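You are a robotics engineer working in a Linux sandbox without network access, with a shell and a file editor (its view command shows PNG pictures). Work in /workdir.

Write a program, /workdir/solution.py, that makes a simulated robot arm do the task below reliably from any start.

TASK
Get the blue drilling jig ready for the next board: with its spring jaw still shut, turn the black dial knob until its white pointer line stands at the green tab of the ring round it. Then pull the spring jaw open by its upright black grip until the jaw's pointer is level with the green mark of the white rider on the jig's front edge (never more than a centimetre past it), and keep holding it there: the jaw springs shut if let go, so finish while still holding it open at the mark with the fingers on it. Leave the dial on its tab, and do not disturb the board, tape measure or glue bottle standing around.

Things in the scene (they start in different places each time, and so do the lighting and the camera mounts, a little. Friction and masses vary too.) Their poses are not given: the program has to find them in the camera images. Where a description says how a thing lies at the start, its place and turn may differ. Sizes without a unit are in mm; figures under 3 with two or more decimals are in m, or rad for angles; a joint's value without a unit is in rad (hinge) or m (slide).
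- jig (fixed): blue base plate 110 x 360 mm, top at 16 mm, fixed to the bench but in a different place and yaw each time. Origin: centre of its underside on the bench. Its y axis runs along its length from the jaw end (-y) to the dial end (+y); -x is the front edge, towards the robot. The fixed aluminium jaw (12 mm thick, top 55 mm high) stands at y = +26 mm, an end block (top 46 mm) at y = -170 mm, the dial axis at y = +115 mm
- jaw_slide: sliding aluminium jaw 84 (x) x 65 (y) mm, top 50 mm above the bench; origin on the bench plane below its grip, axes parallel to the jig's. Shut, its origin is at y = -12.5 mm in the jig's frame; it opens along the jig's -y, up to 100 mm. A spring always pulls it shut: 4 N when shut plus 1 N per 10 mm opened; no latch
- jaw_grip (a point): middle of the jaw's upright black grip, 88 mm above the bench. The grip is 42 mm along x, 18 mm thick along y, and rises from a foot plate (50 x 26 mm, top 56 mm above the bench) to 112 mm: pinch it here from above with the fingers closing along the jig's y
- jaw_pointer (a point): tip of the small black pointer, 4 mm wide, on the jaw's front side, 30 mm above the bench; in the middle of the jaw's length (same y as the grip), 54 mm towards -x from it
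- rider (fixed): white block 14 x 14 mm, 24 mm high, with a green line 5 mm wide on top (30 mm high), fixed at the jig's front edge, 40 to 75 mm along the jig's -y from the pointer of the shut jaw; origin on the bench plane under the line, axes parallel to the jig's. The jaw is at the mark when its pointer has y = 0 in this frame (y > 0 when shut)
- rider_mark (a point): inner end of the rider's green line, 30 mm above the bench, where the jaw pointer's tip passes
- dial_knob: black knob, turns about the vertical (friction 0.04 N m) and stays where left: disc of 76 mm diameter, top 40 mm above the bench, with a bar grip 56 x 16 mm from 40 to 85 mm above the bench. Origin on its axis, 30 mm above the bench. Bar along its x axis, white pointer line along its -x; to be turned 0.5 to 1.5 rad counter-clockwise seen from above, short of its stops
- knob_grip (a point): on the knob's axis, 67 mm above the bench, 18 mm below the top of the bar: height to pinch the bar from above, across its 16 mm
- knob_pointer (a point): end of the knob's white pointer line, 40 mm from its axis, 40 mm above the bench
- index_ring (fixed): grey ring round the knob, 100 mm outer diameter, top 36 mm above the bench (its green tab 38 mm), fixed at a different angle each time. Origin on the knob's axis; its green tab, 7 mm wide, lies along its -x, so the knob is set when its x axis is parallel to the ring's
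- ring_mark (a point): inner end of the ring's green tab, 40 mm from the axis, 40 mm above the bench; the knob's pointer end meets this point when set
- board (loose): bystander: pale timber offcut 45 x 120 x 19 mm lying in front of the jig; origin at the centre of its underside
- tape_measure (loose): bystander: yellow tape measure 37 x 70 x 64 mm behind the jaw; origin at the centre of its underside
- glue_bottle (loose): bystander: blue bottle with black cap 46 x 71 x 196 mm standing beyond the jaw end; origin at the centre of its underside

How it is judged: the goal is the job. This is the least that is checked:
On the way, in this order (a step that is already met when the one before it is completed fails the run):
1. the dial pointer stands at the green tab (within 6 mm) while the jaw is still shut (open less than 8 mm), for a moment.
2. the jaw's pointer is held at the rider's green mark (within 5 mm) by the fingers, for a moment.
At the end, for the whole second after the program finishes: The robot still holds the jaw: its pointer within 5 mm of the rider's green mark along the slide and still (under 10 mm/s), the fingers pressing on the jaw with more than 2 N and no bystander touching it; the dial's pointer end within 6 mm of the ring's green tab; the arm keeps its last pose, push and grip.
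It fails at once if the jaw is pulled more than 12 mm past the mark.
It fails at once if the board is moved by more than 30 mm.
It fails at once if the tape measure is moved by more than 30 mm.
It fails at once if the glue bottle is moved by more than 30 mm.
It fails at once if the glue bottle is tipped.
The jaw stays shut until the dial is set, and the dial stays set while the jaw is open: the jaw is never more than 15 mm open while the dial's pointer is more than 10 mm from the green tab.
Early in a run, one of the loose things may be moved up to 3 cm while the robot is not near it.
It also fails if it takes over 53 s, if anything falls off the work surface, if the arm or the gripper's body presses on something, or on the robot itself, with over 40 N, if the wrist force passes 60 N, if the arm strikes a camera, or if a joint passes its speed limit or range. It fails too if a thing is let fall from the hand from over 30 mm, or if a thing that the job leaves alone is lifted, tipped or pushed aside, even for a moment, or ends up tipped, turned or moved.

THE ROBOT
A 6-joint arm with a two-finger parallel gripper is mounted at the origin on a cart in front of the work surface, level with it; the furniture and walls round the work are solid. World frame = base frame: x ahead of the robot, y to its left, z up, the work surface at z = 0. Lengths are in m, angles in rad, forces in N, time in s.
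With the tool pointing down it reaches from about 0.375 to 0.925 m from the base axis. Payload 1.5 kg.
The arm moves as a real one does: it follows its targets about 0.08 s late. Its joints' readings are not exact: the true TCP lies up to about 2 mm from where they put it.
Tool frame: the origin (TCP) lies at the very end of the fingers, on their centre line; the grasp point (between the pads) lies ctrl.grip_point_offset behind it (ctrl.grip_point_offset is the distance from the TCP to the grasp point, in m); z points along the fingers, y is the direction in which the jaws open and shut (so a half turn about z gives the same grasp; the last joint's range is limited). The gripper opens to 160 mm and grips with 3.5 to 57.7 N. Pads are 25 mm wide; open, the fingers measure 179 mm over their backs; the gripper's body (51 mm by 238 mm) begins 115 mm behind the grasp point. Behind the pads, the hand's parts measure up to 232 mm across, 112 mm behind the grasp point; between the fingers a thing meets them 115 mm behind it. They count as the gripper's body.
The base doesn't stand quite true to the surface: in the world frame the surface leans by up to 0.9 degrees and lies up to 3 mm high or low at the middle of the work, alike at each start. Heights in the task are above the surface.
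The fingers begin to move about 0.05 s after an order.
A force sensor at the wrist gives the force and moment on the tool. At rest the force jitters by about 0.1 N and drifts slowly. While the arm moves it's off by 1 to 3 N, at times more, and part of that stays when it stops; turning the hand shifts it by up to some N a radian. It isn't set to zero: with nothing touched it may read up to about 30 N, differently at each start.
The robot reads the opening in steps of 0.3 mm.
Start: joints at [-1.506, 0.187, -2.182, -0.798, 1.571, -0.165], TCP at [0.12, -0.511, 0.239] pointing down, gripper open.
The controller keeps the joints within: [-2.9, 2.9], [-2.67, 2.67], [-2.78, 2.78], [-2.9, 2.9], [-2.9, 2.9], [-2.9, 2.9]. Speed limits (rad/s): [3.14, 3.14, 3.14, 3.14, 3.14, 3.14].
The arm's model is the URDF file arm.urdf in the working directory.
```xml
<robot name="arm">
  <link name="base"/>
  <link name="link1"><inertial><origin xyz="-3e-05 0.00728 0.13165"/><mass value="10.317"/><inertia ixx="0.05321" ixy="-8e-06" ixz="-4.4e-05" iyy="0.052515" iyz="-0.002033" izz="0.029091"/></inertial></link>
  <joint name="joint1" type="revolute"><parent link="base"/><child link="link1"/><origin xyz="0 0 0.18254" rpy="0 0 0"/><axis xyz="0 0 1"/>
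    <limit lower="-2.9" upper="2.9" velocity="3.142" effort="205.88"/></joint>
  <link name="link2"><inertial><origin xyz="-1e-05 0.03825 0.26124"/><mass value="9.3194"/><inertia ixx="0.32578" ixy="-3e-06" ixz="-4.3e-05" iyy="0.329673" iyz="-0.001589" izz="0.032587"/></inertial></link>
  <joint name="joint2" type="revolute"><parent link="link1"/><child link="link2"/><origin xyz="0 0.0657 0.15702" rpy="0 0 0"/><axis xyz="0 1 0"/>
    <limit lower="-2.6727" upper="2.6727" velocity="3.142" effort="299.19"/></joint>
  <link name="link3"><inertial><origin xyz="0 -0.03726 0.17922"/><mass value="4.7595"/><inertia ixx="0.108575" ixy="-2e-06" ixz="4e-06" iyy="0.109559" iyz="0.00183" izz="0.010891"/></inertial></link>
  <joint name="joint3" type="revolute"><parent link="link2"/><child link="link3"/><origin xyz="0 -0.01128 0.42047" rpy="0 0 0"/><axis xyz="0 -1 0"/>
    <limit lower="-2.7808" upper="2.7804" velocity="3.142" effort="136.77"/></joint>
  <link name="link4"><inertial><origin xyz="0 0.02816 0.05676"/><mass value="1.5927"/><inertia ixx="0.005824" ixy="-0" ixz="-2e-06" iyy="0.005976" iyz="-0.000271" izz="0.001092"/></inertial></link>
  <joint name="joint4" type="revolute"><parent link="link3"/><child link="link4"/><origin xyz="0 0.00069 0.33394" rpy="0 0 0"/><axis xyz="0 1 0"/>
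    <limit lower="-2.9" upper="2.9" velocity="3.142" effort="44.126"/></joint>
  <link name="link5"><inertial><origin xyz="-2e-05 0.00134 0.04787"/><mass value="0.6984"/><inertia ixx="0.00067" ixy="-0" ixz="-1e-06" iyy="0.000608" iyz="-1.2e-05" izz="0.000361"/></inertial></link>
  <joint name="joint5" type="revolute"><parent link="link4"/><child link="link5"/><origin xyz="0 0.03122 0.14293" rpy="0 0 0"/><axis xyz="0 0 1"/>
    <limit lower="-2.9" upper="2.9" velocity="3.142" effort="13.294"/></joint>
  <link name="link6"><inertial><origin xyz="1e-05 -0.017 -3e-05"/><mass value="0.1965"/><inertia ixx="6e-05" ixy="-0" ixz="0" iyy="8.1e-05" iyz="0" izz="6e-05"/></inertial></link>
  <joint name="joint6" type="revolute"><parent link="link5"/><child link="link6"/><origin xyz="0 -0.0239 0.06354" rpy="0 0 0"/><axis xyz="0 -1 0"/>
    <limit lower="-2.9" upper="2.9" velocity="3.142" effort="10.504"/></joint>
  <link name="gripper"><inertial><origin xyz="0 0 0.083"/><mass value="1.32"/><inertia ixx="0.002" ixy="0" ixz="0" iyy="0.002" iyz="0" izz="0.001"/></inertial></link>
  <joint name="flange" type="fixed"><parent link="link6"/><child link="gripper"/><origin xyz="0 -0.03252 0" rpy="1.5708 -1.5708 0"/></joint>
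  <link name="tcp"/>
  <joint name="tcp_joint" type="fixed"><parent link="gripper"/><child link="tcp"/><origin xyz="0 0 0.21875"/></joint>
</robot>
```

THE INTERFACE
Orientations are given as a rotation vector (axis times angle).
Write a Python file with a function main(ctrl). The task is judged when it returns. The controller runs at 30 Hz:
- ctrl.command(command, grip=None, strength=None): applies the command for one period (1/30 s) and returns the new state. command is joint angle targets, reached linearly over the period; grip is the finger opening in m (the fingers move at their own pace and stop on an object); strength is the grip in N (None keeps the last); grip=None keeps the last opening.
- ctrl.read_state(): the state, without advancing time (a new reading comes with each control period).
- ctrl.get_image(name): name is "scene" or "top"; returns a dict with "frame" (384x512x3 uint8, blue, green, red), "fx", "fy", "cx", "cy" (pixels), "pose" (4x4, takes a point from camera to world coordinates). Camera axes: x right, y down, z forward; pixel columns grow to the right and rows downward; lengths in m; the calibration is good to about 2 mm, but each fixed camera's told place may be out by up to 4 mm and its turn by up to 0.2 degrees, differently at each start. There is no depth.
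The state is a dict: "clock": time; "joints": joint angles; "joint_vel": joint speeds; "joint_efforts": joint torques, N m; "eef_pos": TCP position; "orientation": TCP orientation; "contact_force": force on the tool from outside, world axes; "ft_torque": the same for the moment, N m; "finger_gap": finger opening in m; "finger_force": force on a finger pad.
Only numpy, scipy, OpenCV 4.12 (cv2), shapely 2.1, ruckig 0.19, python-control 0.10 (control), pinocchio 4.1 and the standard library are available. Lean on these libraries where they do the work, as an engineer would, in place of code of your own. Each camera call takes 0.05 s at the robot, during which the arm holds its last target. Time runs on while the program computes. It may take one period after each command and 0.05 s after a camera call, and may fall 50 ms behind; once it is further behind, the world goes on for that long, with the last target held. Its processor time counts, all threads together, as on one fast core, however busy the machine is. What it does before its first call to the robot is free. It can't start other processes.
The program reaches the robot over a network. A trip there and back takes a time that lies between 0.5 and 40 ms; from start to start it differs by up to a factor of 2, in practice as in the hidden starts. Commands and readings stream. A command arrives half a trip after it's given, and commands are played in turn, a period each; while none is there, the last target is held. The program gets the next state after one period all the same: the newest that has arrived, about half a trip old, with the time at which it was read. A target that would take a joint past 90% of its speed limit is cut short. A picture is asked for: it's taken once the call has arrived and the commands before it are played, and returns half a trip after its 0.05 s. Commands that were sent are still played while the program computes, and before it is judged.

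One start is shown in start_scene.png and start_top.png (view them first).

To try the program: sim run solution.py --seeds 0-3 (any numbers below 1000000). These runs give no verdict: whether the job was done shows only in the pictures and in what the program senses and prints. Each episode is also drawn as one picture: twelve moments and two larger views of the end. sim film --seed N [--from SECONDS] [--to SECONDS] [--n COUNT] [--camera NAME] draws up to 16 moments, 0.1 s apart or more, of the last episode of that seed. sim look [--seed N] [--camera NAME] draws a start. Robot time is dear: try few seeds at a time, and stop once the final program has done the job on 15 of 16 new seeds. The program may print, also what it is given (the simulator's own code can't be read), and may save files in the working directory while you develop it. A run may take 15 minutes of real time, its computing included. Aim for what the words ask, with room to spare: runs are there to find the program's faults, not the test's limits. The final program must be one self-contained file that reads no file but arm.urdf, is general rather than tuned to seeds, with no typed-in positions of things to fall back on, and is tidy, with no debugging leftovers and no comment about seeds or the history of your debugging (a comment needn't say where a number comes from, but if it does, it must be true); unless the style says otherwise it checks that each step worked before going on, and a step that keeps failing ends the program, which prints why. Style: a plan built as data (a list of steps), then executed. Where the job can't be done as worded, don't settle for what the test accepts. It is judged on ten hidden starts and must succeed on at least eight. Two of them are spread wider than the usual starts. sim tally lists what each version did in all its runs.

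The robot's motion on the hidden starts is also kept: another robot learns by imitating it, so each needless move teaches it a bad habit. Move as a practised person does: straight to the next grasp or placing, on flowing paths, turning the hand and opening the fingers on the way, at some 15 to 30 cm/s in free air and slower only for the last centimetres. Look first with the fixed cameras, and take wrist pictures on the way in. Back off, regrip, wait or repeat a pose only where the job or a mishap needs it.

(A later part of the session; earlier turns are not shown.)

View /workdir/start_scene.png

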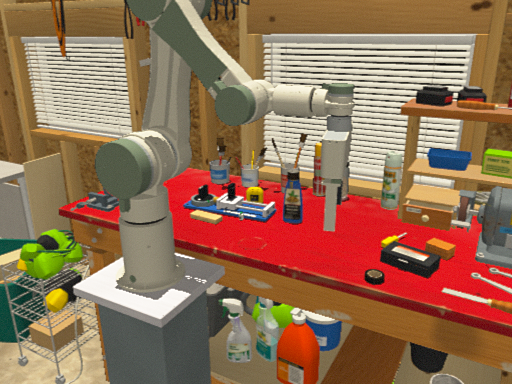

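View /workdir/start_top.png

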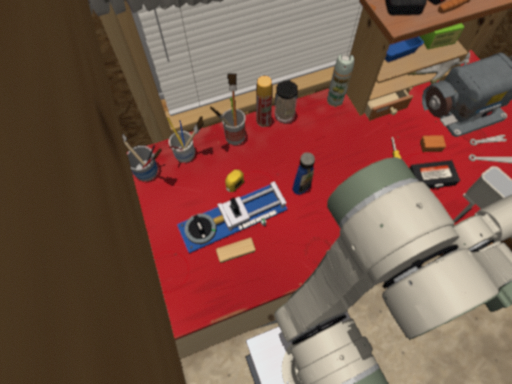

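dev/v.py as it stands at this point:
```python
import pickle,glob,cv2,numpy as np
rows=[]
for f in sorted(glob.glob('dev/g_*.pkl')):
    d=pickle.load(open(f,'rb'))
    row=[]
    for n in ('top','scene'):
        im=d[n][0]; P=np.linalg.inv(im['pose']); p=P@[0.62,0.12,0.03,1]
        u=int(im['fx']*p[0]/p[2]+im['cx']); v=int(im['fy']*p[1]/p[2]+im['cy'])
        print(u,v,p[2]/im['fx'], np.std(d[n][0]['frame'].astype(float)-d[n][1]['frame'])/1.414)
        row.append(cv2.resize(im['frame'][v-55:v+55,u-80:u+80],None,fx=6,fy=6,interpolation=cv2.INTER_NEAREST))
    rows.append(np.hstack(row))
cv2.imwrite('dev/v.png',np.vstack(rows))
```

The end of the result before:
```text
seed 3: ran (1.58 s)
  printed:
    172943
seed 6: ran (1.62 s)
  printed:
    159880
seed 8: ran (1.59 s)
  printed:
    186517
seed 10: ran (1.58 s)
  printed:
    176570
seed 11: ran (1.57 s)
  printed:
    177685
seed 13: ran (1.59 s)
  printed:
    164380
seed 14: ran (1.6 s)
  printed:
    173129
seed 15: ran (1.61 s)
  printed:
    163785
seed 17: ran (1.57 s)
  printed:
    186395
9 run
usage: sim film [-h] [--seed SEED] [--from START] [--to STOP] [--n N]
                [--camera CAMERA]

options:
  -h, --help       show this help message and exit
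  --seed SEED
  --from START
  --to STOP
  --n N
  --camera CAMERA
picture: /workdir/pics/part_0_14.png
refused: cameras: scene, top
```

```bash
cd /workdir; cat > dev/v.py <<'E'
import pickle,glob,cv2,numpy as np
fs=sorted(glob.glob('dev/g_*.pkl'))
def rect(ims,x,y,yaw,z,k=3):
    im=ims[0]; fr=np.mean([i['frame'] for i in ims],0).astype(np.float32)
    Y,X=np.meshgrid(np.arange(200,-200,-1/k),np.arange(90,-90,-1/k))
    c,s=np.cos(yaw),np.sin(yaw)
    P=np.stack([x+(c*X-s*Y)/1e3,y+(s*X+c*Y)/1e3,0*X+z,0*X+1],-1)@np.linalg.inv(im['pose']).T
    return cv2.remap(fr,(im['fx']*P[...,0]/P[...,2]+im['cx']).astype('f4'),(im['fy']*P[...,1]/P[...,2]+im['cy']).astype('f4'),cv2.INTER_CUBIC)
out=[]
for f in fs:
    d=pickle.load(open(f,'rb'))
    row=[]
    im=d['top'][0]; fr=im['frame'].astype(int)
    m=((fr[...,0]>fr[...,2]+25)).astype('u1'); m[:160]=0; m[:,300:]=0;m[:,:150]=0
    v,u=np.nonzero(m); u=np.median(u); v=np.median(v)
    r=im['pose'][:3,:3]@[(u-im['cx'])/im['fx'],(v-im['cy'])/im['fy'],1]; o=im['pose'][:3,3]; c=o+r*(0.02-o[2])/r[2]
    print(f,c)
    for n in ('top','scene'):
        im=d[n][0]; P=np.linalg.inv(im['pose']); p=P@[*c,1]
        u=int(im['fx']*p[0]/p[2]+im['cx']); v=int(im['fy']*p[1]/p[2]+im['cy'])
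        fr=np.mean([i['frame'] for i in d[n]],0).astype('u1')
        h=(36,36) if n=='top' else (34,22)
        row.append(cv2.resize(fr[v-h[0]:v+h[1],u-62:u+62],None,fx=8,fy=8,interpolation=cv2.INTER_NEAREST))
    out.append(row)
cv2.imwrite('dev/v.png',np.vstack([np.hstack([out[i][1],out[i+1][1]]) for i in (0,2,4,6)]))
cv2.imwrite('dev/v2.png',np.vstack([np.hstack([out[i][0],out[i+1][0]]) for i in (0,2,4)]))
E
python dev/v.py
```

View /workdir/dev/v.png

View /workdir/dev/v2.png

View /workdir/pics/part_0_14.png

```text
dev/g_000_926.pkl [0.54322703 0.07332436 0.02      ]
dev/g_001_923.pkl [ 0.59677992 -0.0433441   0.02      ]
dev/g_159880.pkl [ 0.55488092 -0.10172648  0.02      ]
dev/g_163785.pkl [ 0.55002337 -0.04179501  0.02      ]
dev/g_164380.pkl [0.58667016 0.11718544 0.02      ]
dev/g_172943.pkl [ 0.55794185 -0.07874591  0.02      ]
dev/g_173129.pkl [ 0.57372509 -0.01684592  0.02      ]
dev/g_176570.pkl [ 0.57300717 -0.1192029   0.02      ]
dev/g_177685.pkl [0.55308933 0.04004366 0.02      ]
dev/g_186395.pkl [0.51679473 0.01148595 0.02      ]
dev/g_186517.pkl [5.46731076e-01 1.04145286e-04 2.00000000e-02]
```

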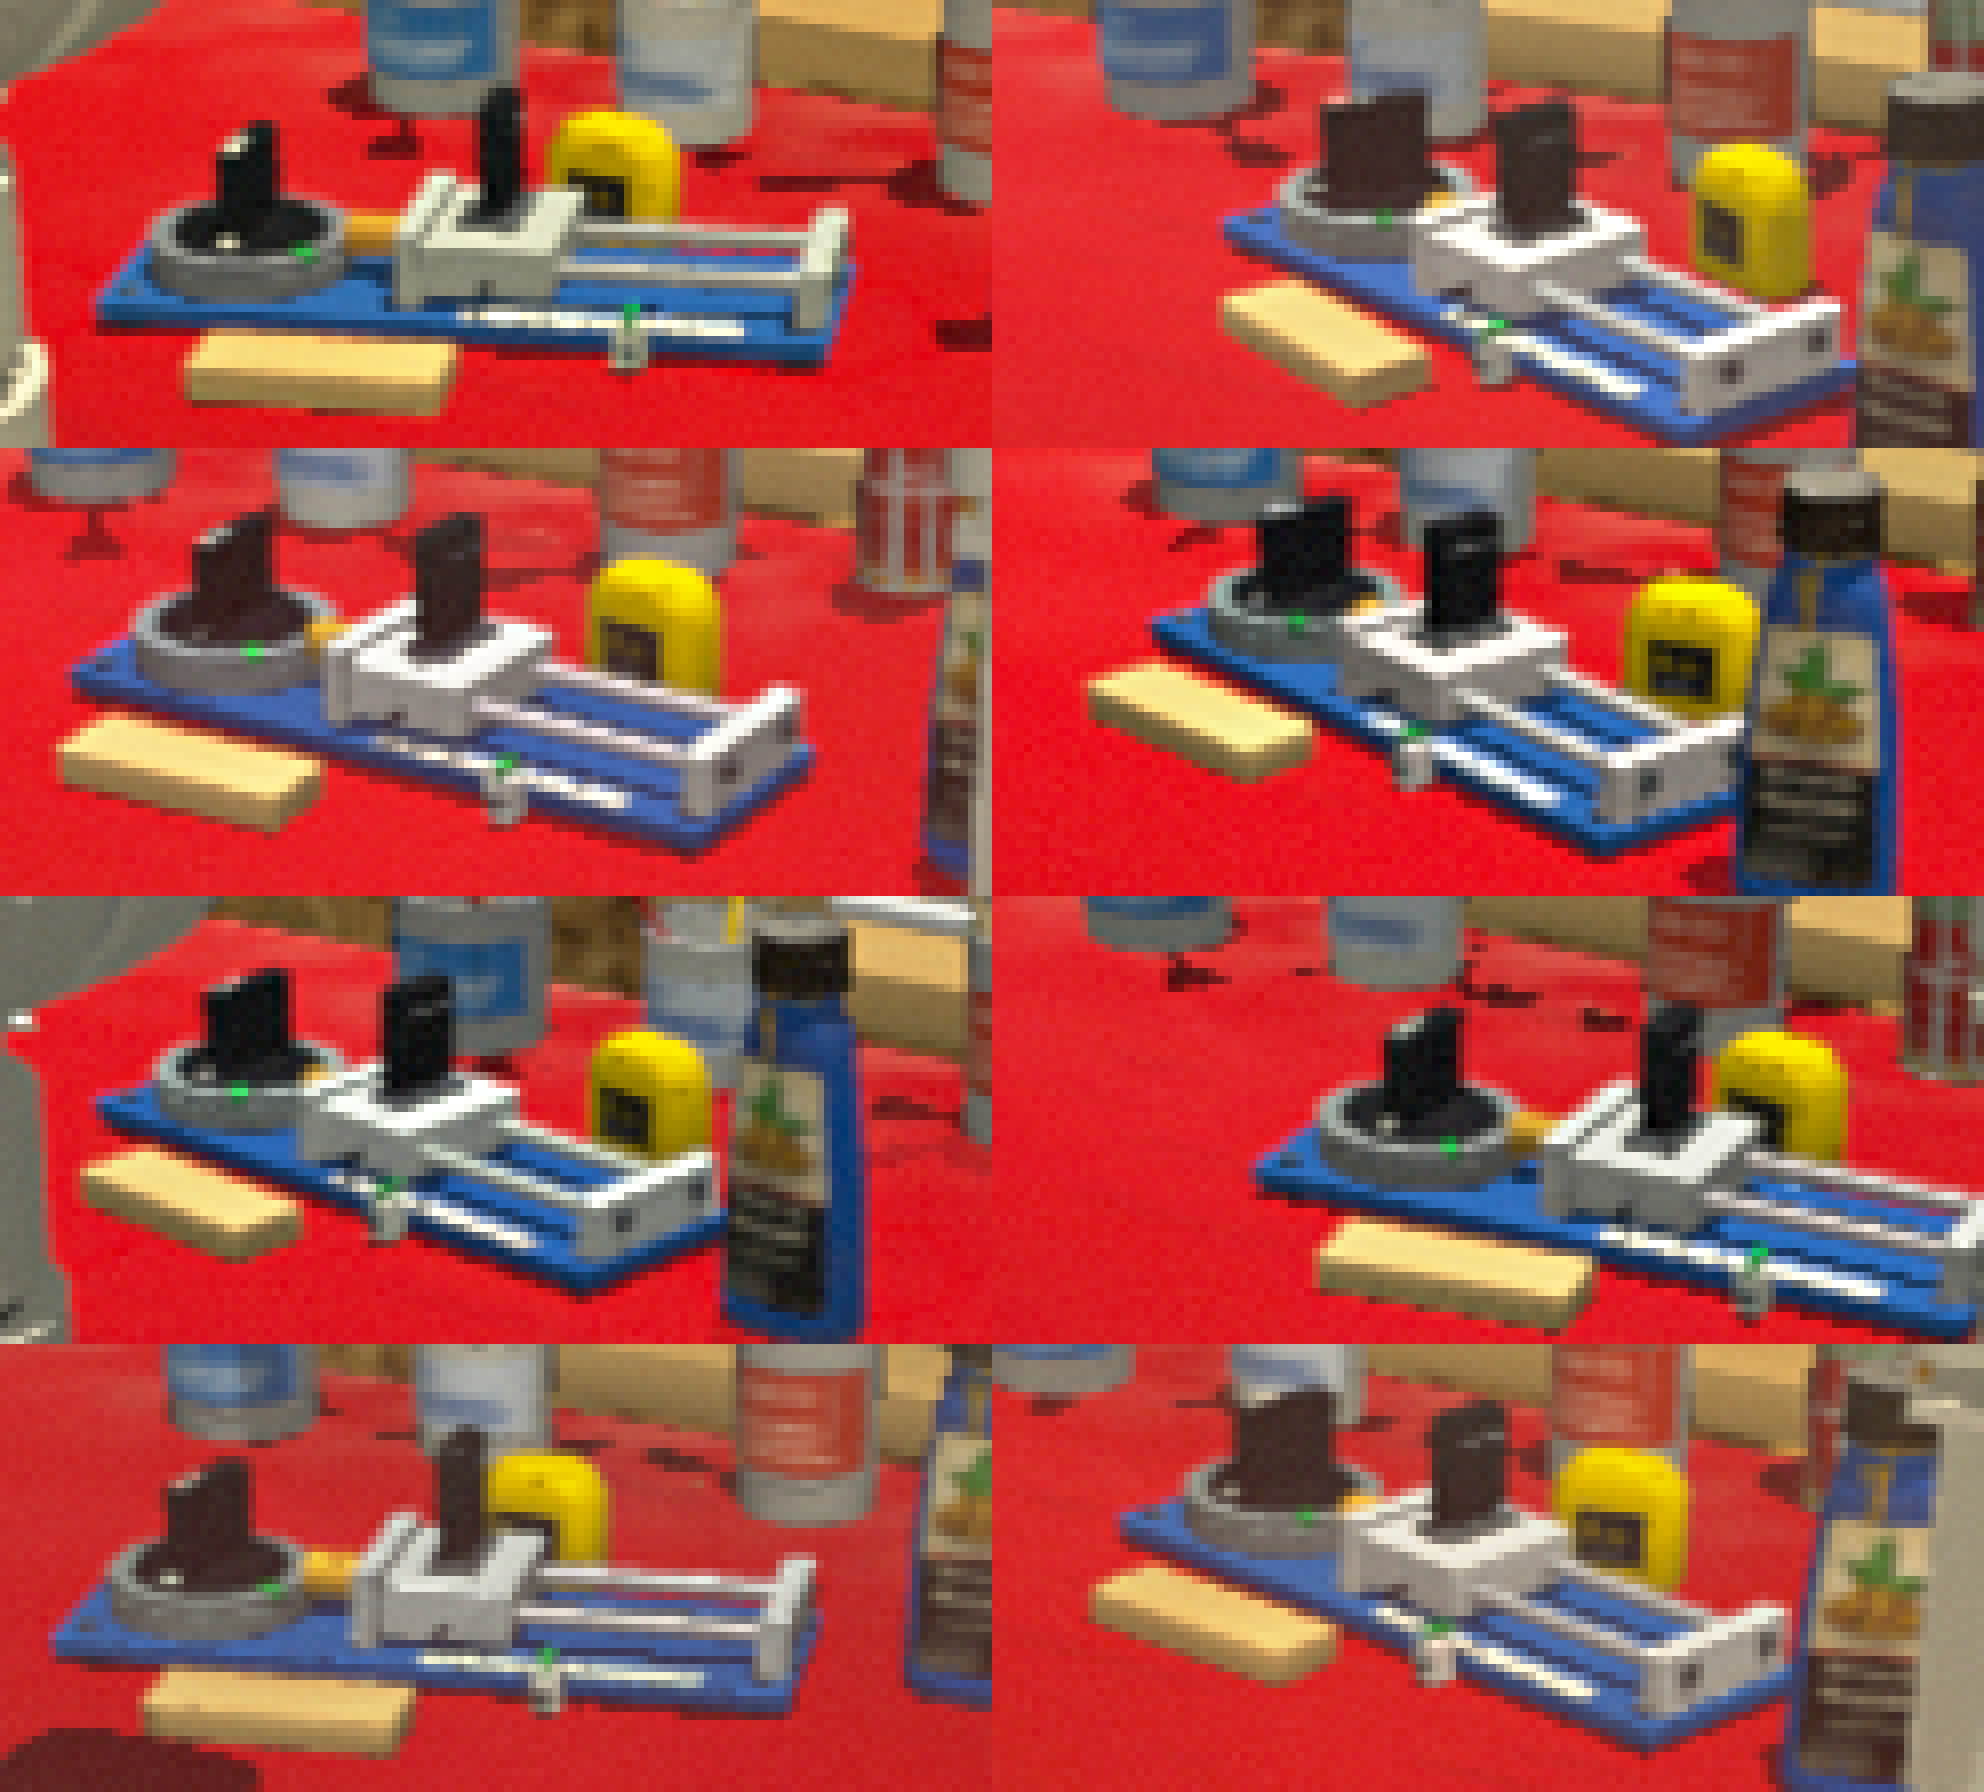

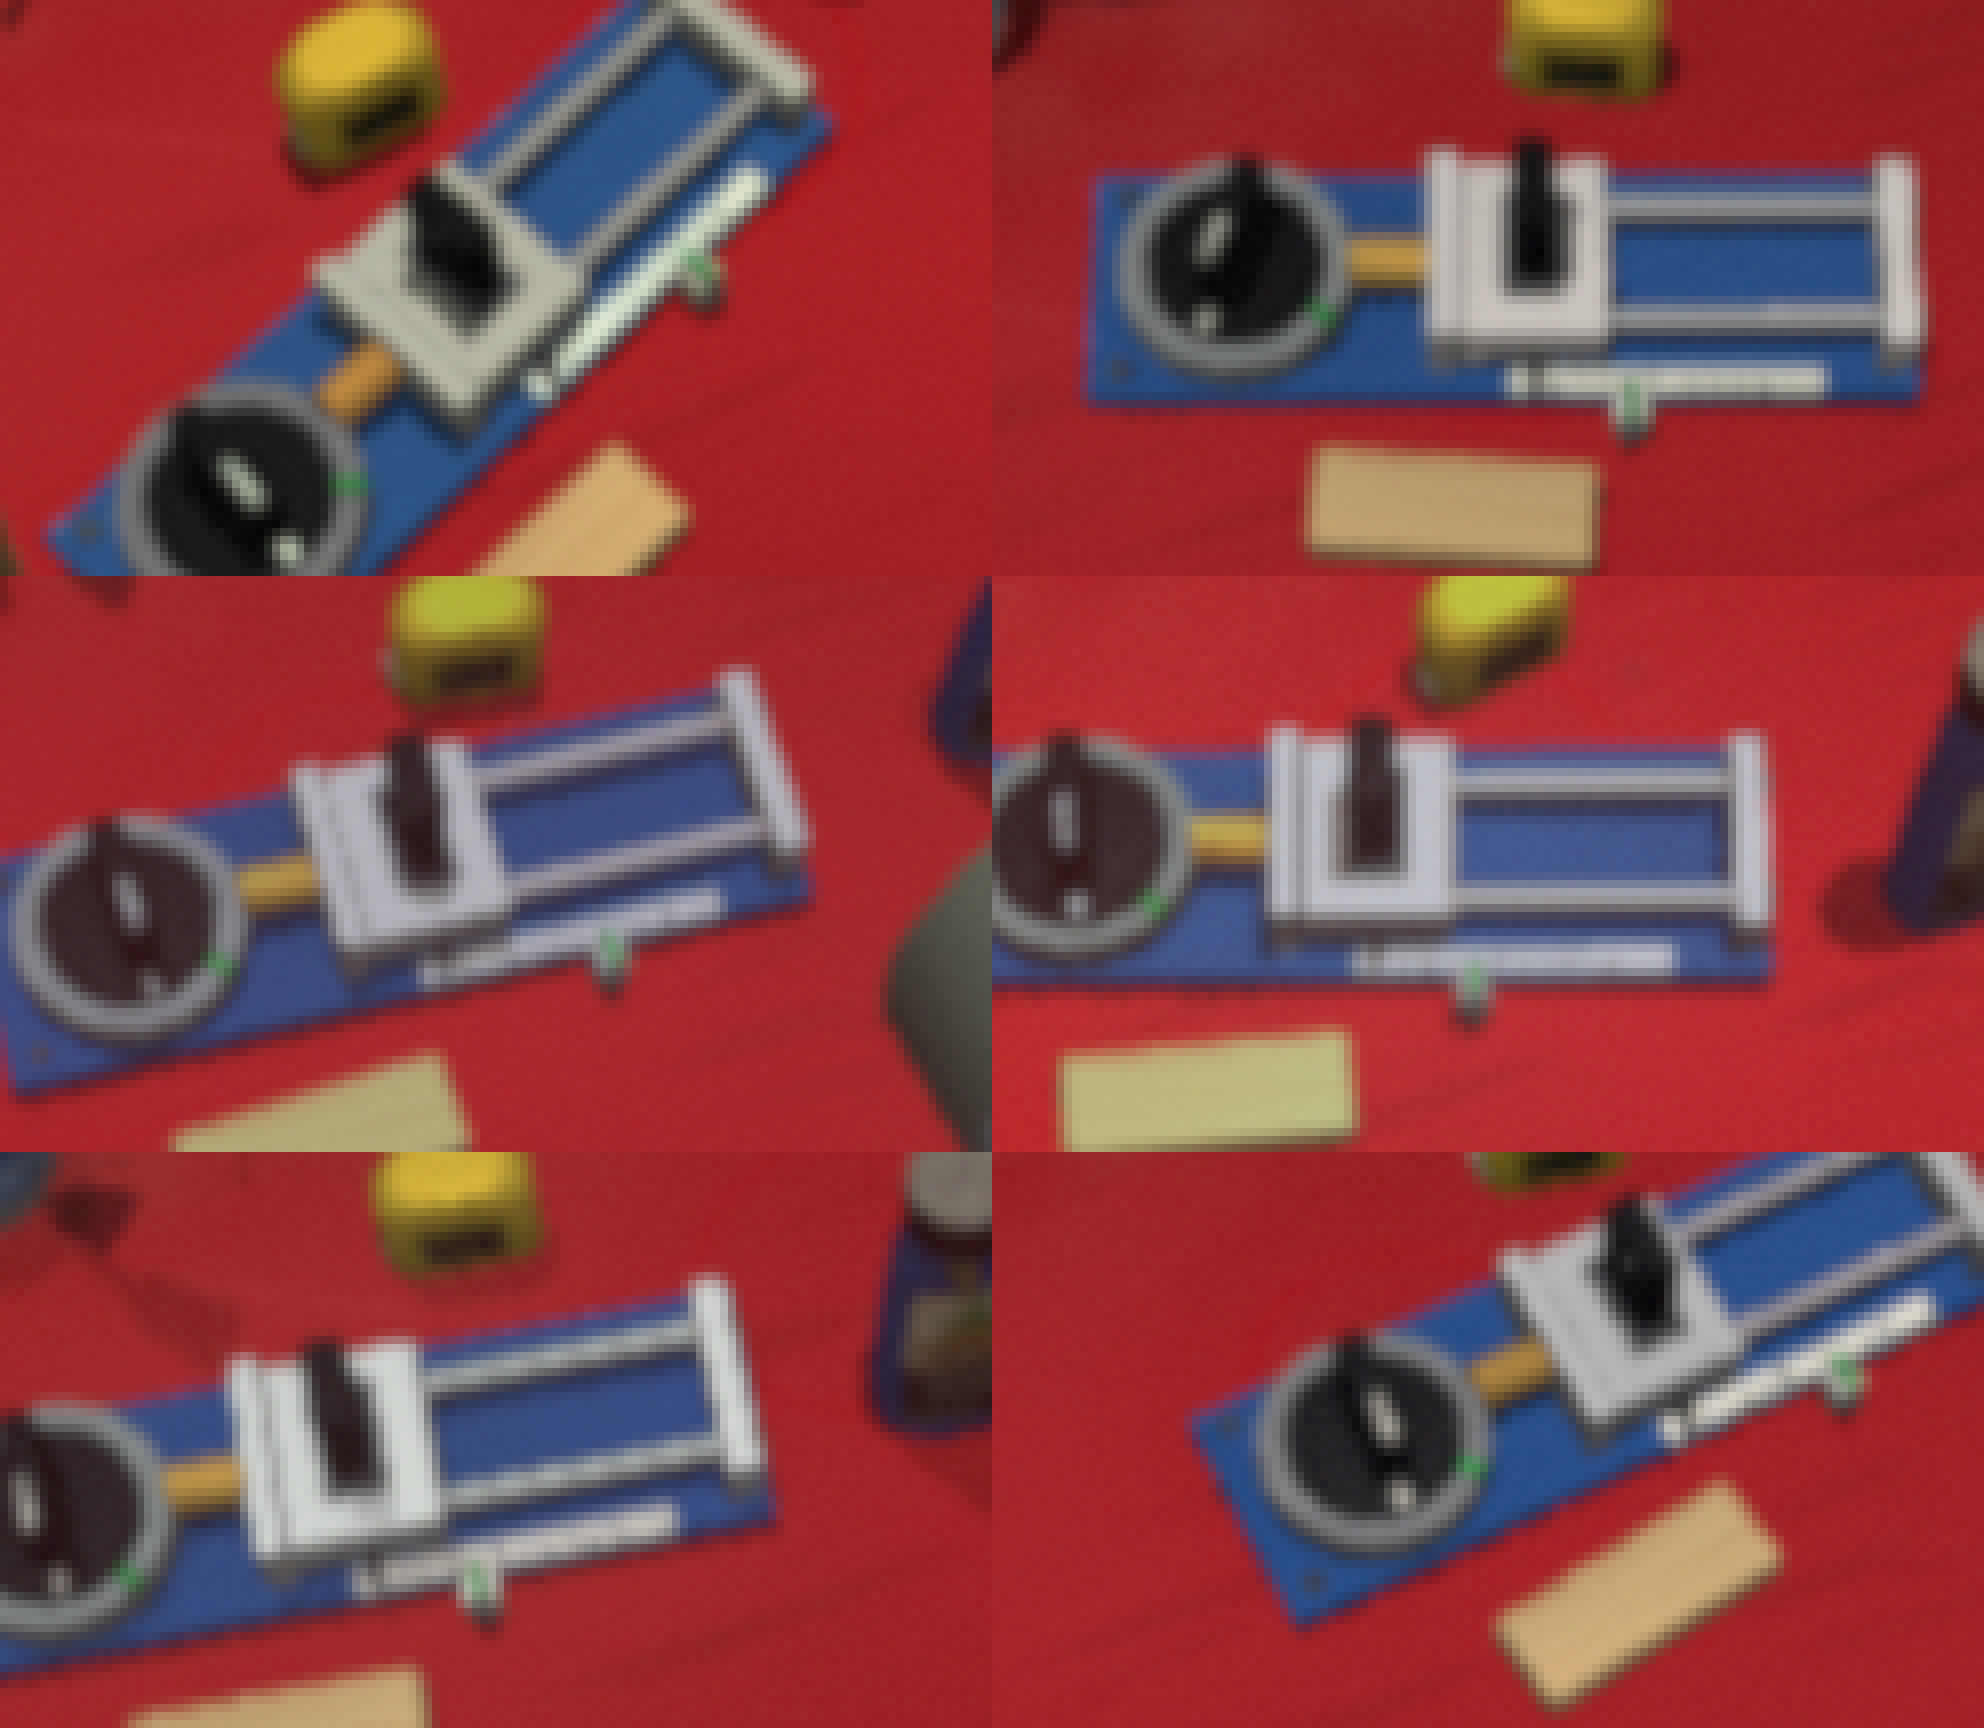

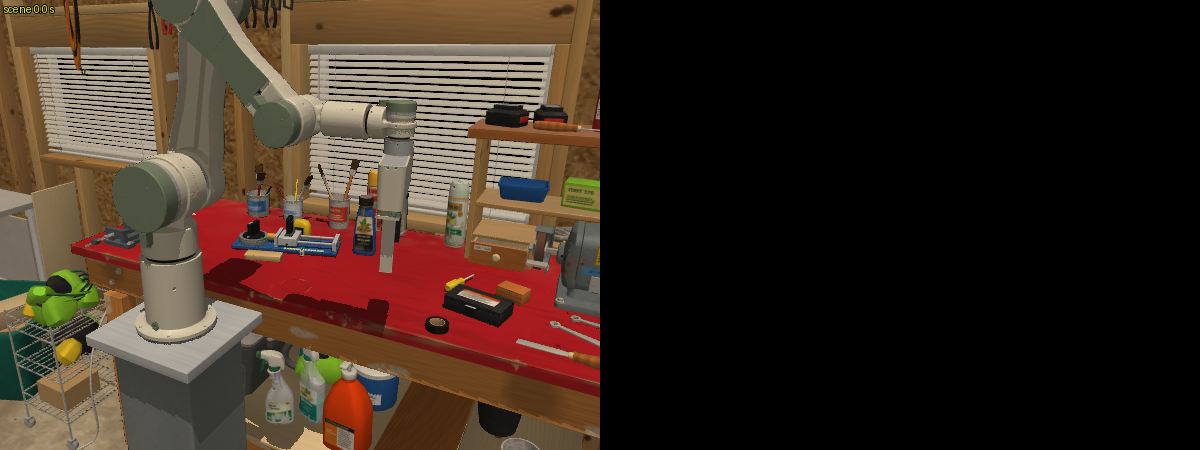

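```bash
cd /workdir; cat > dev/vis.py <<'E'
import cv2, numpy as np
from scipy.optimize import least_squares, approx_fprime
from scipy.spatial.transform import Rotation
cv2.setNumThreads(1)
MM=1e-3
D=dict(fjx=45,ebx=45,ebt=6,eby=-170,rodx=27,rodz=33,rodr=5,jawz=20,brr=8,brz=30,scx=-47,scw=6,sc0=0,sc1=-135,rx=-62,rl0=-54,rl1=-68,rlw=2.5,lw=2.5,l1=0,l2=2.5,tab0=40,tab1=50,ringz=16,rod_b=0, bt=1.0,bs=0.5)
COLOURS = {"bench": (40, 35, 180), "blue": (150, 85, 45), "metal": (190, 190, 190), "rod": (170,170,170),
           "black": (30, 30, 35), "foot":(55,55,60), "grey": (130, 130, 130), "brass": (60, 150, 200),
           "white": (215, 215, 215), "line":(215,215,215), "green": (70, 190, 50)}
FACINGS=np.array([[0,0,1],[-1,0,0],[1,0,0],[0,-1,0],[0,1,0.]])
PALETTE=np.repeat(np.array(list(COLOURS.values()),float),5,0)*np.tile([1,.75,.75,.75,.75],len(COLOURS))[:,None]
def rot_z(a):
    c,s=np.cos(a),np.sin(a); return np.array([[c,-s,0],[s,c,0],[0,0,1]])
def prism(material,a,b):
    n=len(a); k=np.arange(n); nx=(k+1)%n
    verts=np.vstack([a,b]); faces=[k,k+n]+[np.array([i,j,j+n,i+n]) for i,j in zip(k,nx)]
    out=[]
    for f in faces:
        p=verts[f]; nrm=np.cross(p[1]-p[0],p[2]-p[1]); nrm/=np.linalg.norm(nrm)
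        if nrm@(p[0]-verts.mean(0))<0: nrm=-nrm
        if nrm[2]>-0.9: out.append((p*MM,nrm,5*list(COLOURS).index(material)+int(np.argmax(FACINGS@nrm+[.01,0,0,0,0]))))
    return out
def box(m,x,y,z):
    o=[(x[0],y[0]),(x[1],y[0]),(x[1],y[1]),(x[0],y[1])]
    return prism(m,*[np.c_[o,[h]*4] for h in z])
def circle(r,n):
    a=2*np.pi*(np.arange(n))/n; return r*np.cos(a),r*np.sin(a)
def disc(m,r,z):
    x,y=circle(r*1.005,20); return prism(m,*[np.c_[x,y,[h]*20] for h in z])
def rod(m,x,z,r,y):
    a,b=circle(r*1.05,6); return prism(m,*[np.c_[a+x,[h]*6,b+z] for h in y])
class Part:
    def __init__(s,*solids):
        f=sum(solids,[]); s.points=np.vstack([p for p,_,_ in f]); e=np.cumsum([len(p) for p,_,_ in f])
        s.slices=[slice(b-len(p[0]),b) for b,p in zip(e,f)]
        s.normals=np.array([n for _,n,_ in f]); s.offsets=np.array([n@p[0] for p,n,_ in f]); s.shades=[c for _,_,c in f]
def build(d):
    g=type('o',(),d); pm=lambda a,c=0:(c-a,c+a)
    global P
    P=dict(
     plate=Part(box('blue',pm(55),pm(180),(0,16)),box('white',pm(g.scw,g.scx),(g.sc1,g.sc0),(16,16.6))),
     ring=Part(disc('grey',50,(g.ringz,36))),
     knob=Part(disc('black',38,(36,40)),box('line',(-39,-28),pm(g.l2),(40,40.5)),box('black',pm(28),pm(8),(40,85)),box('line',(-28,g.l1),pm(g.lw),(85,85.5))),
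     tab=Part(box('green',(-g.tab1,-g.tab0),pm(3.5),(36,38))),
     brass=Part(rod('brass',0,g.brz,g.brr,(32,66))),
     fixed=Part(box('metal',pm(g.fjx),(20,32),(16,55))),
     rods=Part(rod('rod',g.rodx,g.rodz,g.rodr,(g.eby+g.ebt,-45)),rod('rod',-g.rodx,g.rodz,g.rodr,(g.eby+g.ebt,-45))),
     jaw=Part(box('metal',pm(42),pm(32.5),(g.jawz,50)),box('black',(-54,-42),pm(2),(27,31)),box('foot',pm(25),pm(13),(50,56)),box('black',pm(21),pm(9),(56,112))),
     end=Part(box('metal',pm(g.ebx),pm(g.ebt,g.eby),(16,46))),
     rider=Part(box('white',pm(7,g.rx),pm(7),(0,24)),box('green',(g.rl1,g.rl0),pm(g.rlw),(24,30))))
build(D)
X,Y,Z,YAW,ROLL,PITCH,KNOB,TAB,RIDER,OPEN=range(10)
def jig_rot(p): return Rotation.from_rotvec([p[ROLL],p[PITCH],0]).as_matrix()@rot_z(p[YAW])
def placed(p,eye_y):
    jy=-0.0125-p[OPEN]
    slabs=[(.065,.165,[('ring',.115,0),('knob',.115,p[KNOB]),('tab',.115,p[TAB])]),(.032,.065,[('brass',0,0)]),(.02,.032,[('fixed',0,0)]),
      (jy-.0325,jy+.0325,[('jaw',jy,0)]),(-.164,jy-.0325,[('rods',0,0)]),(-.176,-.164,[('end',0,0)])]
    slabs.sort(key=lambda s:-max(s[0]-eye_y,eye_y-s[1]))
    return [('plate',0,0)]+[q for s in slabs for q in s[2]]+[('rider',-0.0125-p[RIDER],0)]
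SS=4
class View:
    def __init__(s,ims,blur):
        im=ims[0]; s.frame=np.mean([i['frame'] for i in ims],0).astype('f4'); s.blur=blur
        s.K=np.array([[im['fx'],0,im['cx']],[0,im['fy'],im['cy']],[0,0,1]]); s.eye=im['pose'][:3,3]; s.M=s.K@im['pose'][:3,:3].T
        s.palette=PALETTE.copy()
    def project(s,pts,shift=(0,0)):
        h=(pts-s.eye)@s.M.T; return h[...,:2]/h[...,2:]+shift
    def crop(s,p,margin=8):
        c=np.array([(x,y,z) for x in(-.07,.055) for y in(-.18,.18) for z in(0,.055)]+[(.02,-.0125,.115),(.03,.115,.09)])
        uv=s.project(c@jig_rot(p).T+p[:3]); s.lo=np.maximum(uv.min(0).astype(int)-margin,0); hi=np.minimum(uv.max(0).astype(int)+margin,s.frame.shape[1::-1])
        s.size=tuple(hi-s.lo); s.patch=s.frame[s.lo[1]:hi[1],s.lo[0]:hi[0]]
    def paint(s,p,shift,cols):
        R=jig_rot(p); eye=R.T@(s.eye-p[:3])
        cv=np.empty((s.size[1]*SS,s.size[0]*SS,len(cols[0])),'u1'); cv2.rectangle(cv,(0,0),cv.shape[1::-1],cols[0],-1)
        for name,y,a in placed(p,eye[1]):
            part=P[name]; T=rot_z(a); o=np.array([0,y,0])
            uv=s.project(part.points@(R@T).T+(R@o+p[:3]),shift)
            px=np.rint(((uv-s.lo+.5)*SS-.5)*16).astype('i4')
            for i in np.flatnonzero(part.normals@(T.T@(eye-o))>part.offsets):
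                cv2.fillConvexPoly(cv,px[part.slices[i]],cols[part.shades[i]],cv2.LINE_8,4)
        return cv
    def render(s,p,shift,extra=0):
        cv=s.paint(p,shift,s.palette.tolist())
        return cv2.GaussianBlur(cv2.resize(cv,s.size,interpolation=cv2.INTER_AREA).astype('f4'),(0,0),np.hypot(s.blur,extra))
    def prepare(s,p,shift,extra):
        lab=s.paint(p,shift,[(i,) for i in range(len(PALETTE))])[...,0]
        w,h=s.size; n=len(PALETTE)
        cell=(np.arange(h*SS)//SS*w)[:,None]+np.arange(w*SS)//SS
        cover=np.bincount((cell*n+lab).ravel(),minlength=h*w*n).reshape(h,w,n).astype('f4')/SS**2
        k=2*int(2+extra)+1
        s.mask=cv2.dilate((cover[...,0]<1).astype('u1'),np.ones((k,k),'u1'))>0
        s.target=(cv2.GaussianBlur(s.patch,(0,0),extra) if extra else s.patch)[s.mask]
        A=cv2.GaussianBlur(cover,(0,0),np.hypot(s.blur,extra))[s.mask]
        ridge=.1+5*extra
        for _ in range(3):
            wt=1/(1+((A@s.palette-s.target)**2).sum(1)/40**2); B=A.T*wt.astype('f4')
            s.palette=np.clip(np.linalg.solve(B@A+ridge*np.eye(n),B@s.target+ridge*PALETTE),0,255)
    def resid(s,p,shift,extra): return (s.render(p,shift,extra)[s.mask]-s.target).ravel()
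def coarse(v):
    cell=.005; x0,x1,y0,y1=.25,1.0,-.6,.6; zp=.025
    def warp(img,lo,org,size):
        G=np.array([[cell,0,org[0]],[0,cell,org[1]],[0,0,zp]])-np.outer(v.eye,[0,0,1])
        H=np.array([[1,0,-lo[0]],[0,1,-lo[1]],[0,0,1]])@v.M@G
        return cv2.warpPerspective(img,H,size,flags=cv2.INTER_LINEAR|cv2.WARP_INVERSE_MAP,borderMode=cv2.BORDER_REPLICATE)
    def feat(i):
        b,g,r=cv2.split(i); return cv2.merge([np.maximum(b-np.maximum(r,g),0)*2,np.minimum(np.minimum(b,g),r)])
    m=feat(warp(v.frame,(0,0),(x0,y0),(int((x1-x0)/cell),int((y1-y0)/cell))))
    best=(-1,); mid=np.array([(x0+x1)/2,0]); half=40
    for yaw in np.radians(np.arange(-72,73,6)):
        p=np.zeros(10); p[:2]=mid; p[YAW]=yaw; p[RIDER]=.057; p[TAB]=1
        v.crop(p); t=feat(warp(v.render(p,(0,0)),v.lo,mid-half*cell,(2*half+1,)*2))
        hx=int((abs(np.cos(yaw))*.065+abs(np.sin(yaw))*.185)/cell); hy=int((abs(np.sin(yaw))*.065+abs(np.cos(yaw))*.185)/cell)
        _,sc,_,at=cv2.minMaxLoc(cv2.matchTemplate(m,t[half-hy:half+hy+1,half-hx:half+hx+1],cv2.TM_CCOEFF_NORMED))
        if sc>best[0]: p[:2]=x0+(at[0]+hx)*cell,y0+(at[1]+hy)*cell; best=(sc,p)
    return best
STEP=np.array([1.5e-3,1.5e-3,1.5e-3,.01,.01,.02,.06,.04,1.5e-3,1.5e-3,.4,.4,.4,.4])
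PRIOR=np.array([np.inf,np.inf,.003,np.inf,.004,.004,np.inf,np.inf,np.inf,np.inf,1,1,1,1])
def refine(vs,p,free,extra,n):
    for k,v in enumerate(vs): v.prepare(p,p[10+2*k:12+2*k],extra)
    def full(x): q=p.copy(); q[free]=x*STEP[free]; return q
    def res(x):
        q=full(x); return np.concatenate([v.resid(q,q[10+2*k:12+2*k],extra)/20 for k,v in enumerate(vs)]+[np.repeat(q/PRIOR*.2,400)])
    r=least_squares(res,p[free]/STEP[free],jac=lambda x:approx_fprime(x,res,1.),loss='cauchy',max_nfev=n,xtol=1e-6)
    return full(r.x)
def gn(vs,p,free,extra,n):
    p=p.copy()
    for k,v in enumerate(vs): v.prepare(p,p[10+2*k:12+2*k],extra)
    J=[]
    for k,v in enumerate(vs):
        f=lambda q:v.resid(q,q[10+2*k:12+2*k],extra)
        J.append(np.stack([(f(p+e)-f(p-e))/2 if i<10 or (i-10)//2==k else np.zeros(v.target.size,'f4') for i,e in zip(free,np.diag(STEP*.7)[free])],1))
    J=np.vstack(J)/20; st=STEP[free]*.7; pw=(st/PRIOR[free])**2*10
    for _ in range(n):
        r=np.concatenate([v.resid(p,p[10+2*k:12+2*k],extra) for k,v in enumerate(vs)])/20
        w=np.repeat(1/(1+(r.reshape(-1,3)**2).mean(1)),3); B=J.T*w
        p[free]-=st*np.linalg.solve(B@J+np.diag(pw+1e-2),B@r+pw*p[free]/st)
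    return p
def green(vs,p,pts):
    s=0
    for k,v in enumerate(vs):
        uv=v.project(pts@jig_rot(p).T+p[:3],p[10+2*k:12+2*k]).astype('f4')
        c=cv2.remap(v.frame,uv[None,:,0],uv[None,:,1],cv2.INTER_LINEAR)[0]
        s=s+np.maximum(c[:,1]-np.maximum(c[:,0],c[:,2]),0)
    return s
def fit(vs):
    sc,p=coarse(vs[0]); p=np.r_[p,np.zeros(4)]
    for v in vs: v.palette=PALETTE.copy(); v.crop(p)
    sh=list(range(10,10+2*len(vs)))
    p=gn(vs,p,[X,Y,Z,YAW]+sh,2,5)
    p=gn(vs,p,[X,Y,Z,YAW]+sh,1,4)
    a=np.arange(-np.pi,np.pi,.02); g=green(vs,p,np.c_[-.045*np.cos(a),.115-.045*np.sin(a),a*0+.038]); p[TAB]=a[g.argmax()]
    a=np.arange(.03,.09,.0005); g2=green(vs,p,np.c_[a*0-.06,-.0125-a,a*0+.029]); p[RIDER]=a[g2.argmax()]
    def cost(a):
        q=p.copy(); q[KNOB]=a; return sum(np.log1p((v.resid(q,q[10+2*k:12+2*k],1)/20)**2).sum() for k,v in enumerate(vs))
    p[KNOB]=min(p[TAB]-np.arange(0,2.01,.2),key=cost)
    for _ in range(2): p=gn(vs,p,list(range(9))+sh,0,4)
    return p,(sc,g.max(),g2.max())
E
cat > dev/t.py <<'E'
import os; os.environ['OPENBLAS_NUM_THREADS']='1'
import sys,pickle,glob,time; sys.path.insert(0,'dev')
from vis import *
import vis
np.set_printoptions(precision=3,suppress=True,linewidth=200)
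rows=[];res=[]
for f in sorted(glob.glob('dev/g_*.pkl')):
    d=pickle.load(open(f,'rb')); vs=[View(d['top'],D['bt']),View(d['scene'],D['bs'])]
    t=time.process_time(); p,i=fit(vs); t=time.process_time()-t
    print(f[6:12],p*[1e3,1e3,1e3,1,57,57,1,1,1e3,1,1,1,1,1],np.array(i),round(t,2)); res.append((vs,p))
    r=[]
    for k,v in enumerate(vs):
        m=v.render(p,p[10+2*k:12+2*k]); im=np.hstack([v.patch,m,128+(v.patch-m)*v.mask[...,None]]).clip(0,255).astype('u1')
        o=np.zeros((im.shape[0],400,3),'u1'); o[:,:min(400,im.shape[1])]=im[:,:400]; r.append(o)
    rows.append(np.vstack(r))
pickle.dump(res,open('dev/fits.pkl','wb'))
cv2.imwrite('dev/v.png',cv2.resize(np.vstack([rows[1],rows[5]]),None,fx=5,fy=5,interpolation=cv2.INTER_NEAREST))
E
python dev/t.py
```

View /workdir/dev/v.png

```text
Traceback (most recent call last):
  File "/workdir/dev/t.py", line 3, in <module>
    from vis import *
  File "/workdir/dev/vis.py", line 51, in <module>
    build(D)
    ~~~~~^^^
  File "/workdir/dev/vis.py", line 41, in build
    plate=Part(box('blue',pm(55),pm(180),(0,16)),box('white',pm(g.scw,g.scx),(g.sc1,g.sc0),(16,16.6))),
               ~~~^^^^^^^^^^^^^^^^^^^^^^^^^^^^^^
  File "/workdir/dev/vis.py", line 25, in box
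    return prism(m,*[np.c_[o,[h]*4] for h in z])
  File "/workdir/dev/vis.py", line 19, in prism
    p=verts[f]; nrm=np.cross(p[1]-p[0],p[2]-p[1]); nrm/=np.linalg.norm(nrm)
                                                   ^^^^^^^^^^^^^^^^^^^^^^^^
numpy._core._exceptions._UFuncOutputCastingError: Cannot cast ufunc 'divide' output from dtype('float64') to dtype('int64') with casting rule 'same_kind'
```

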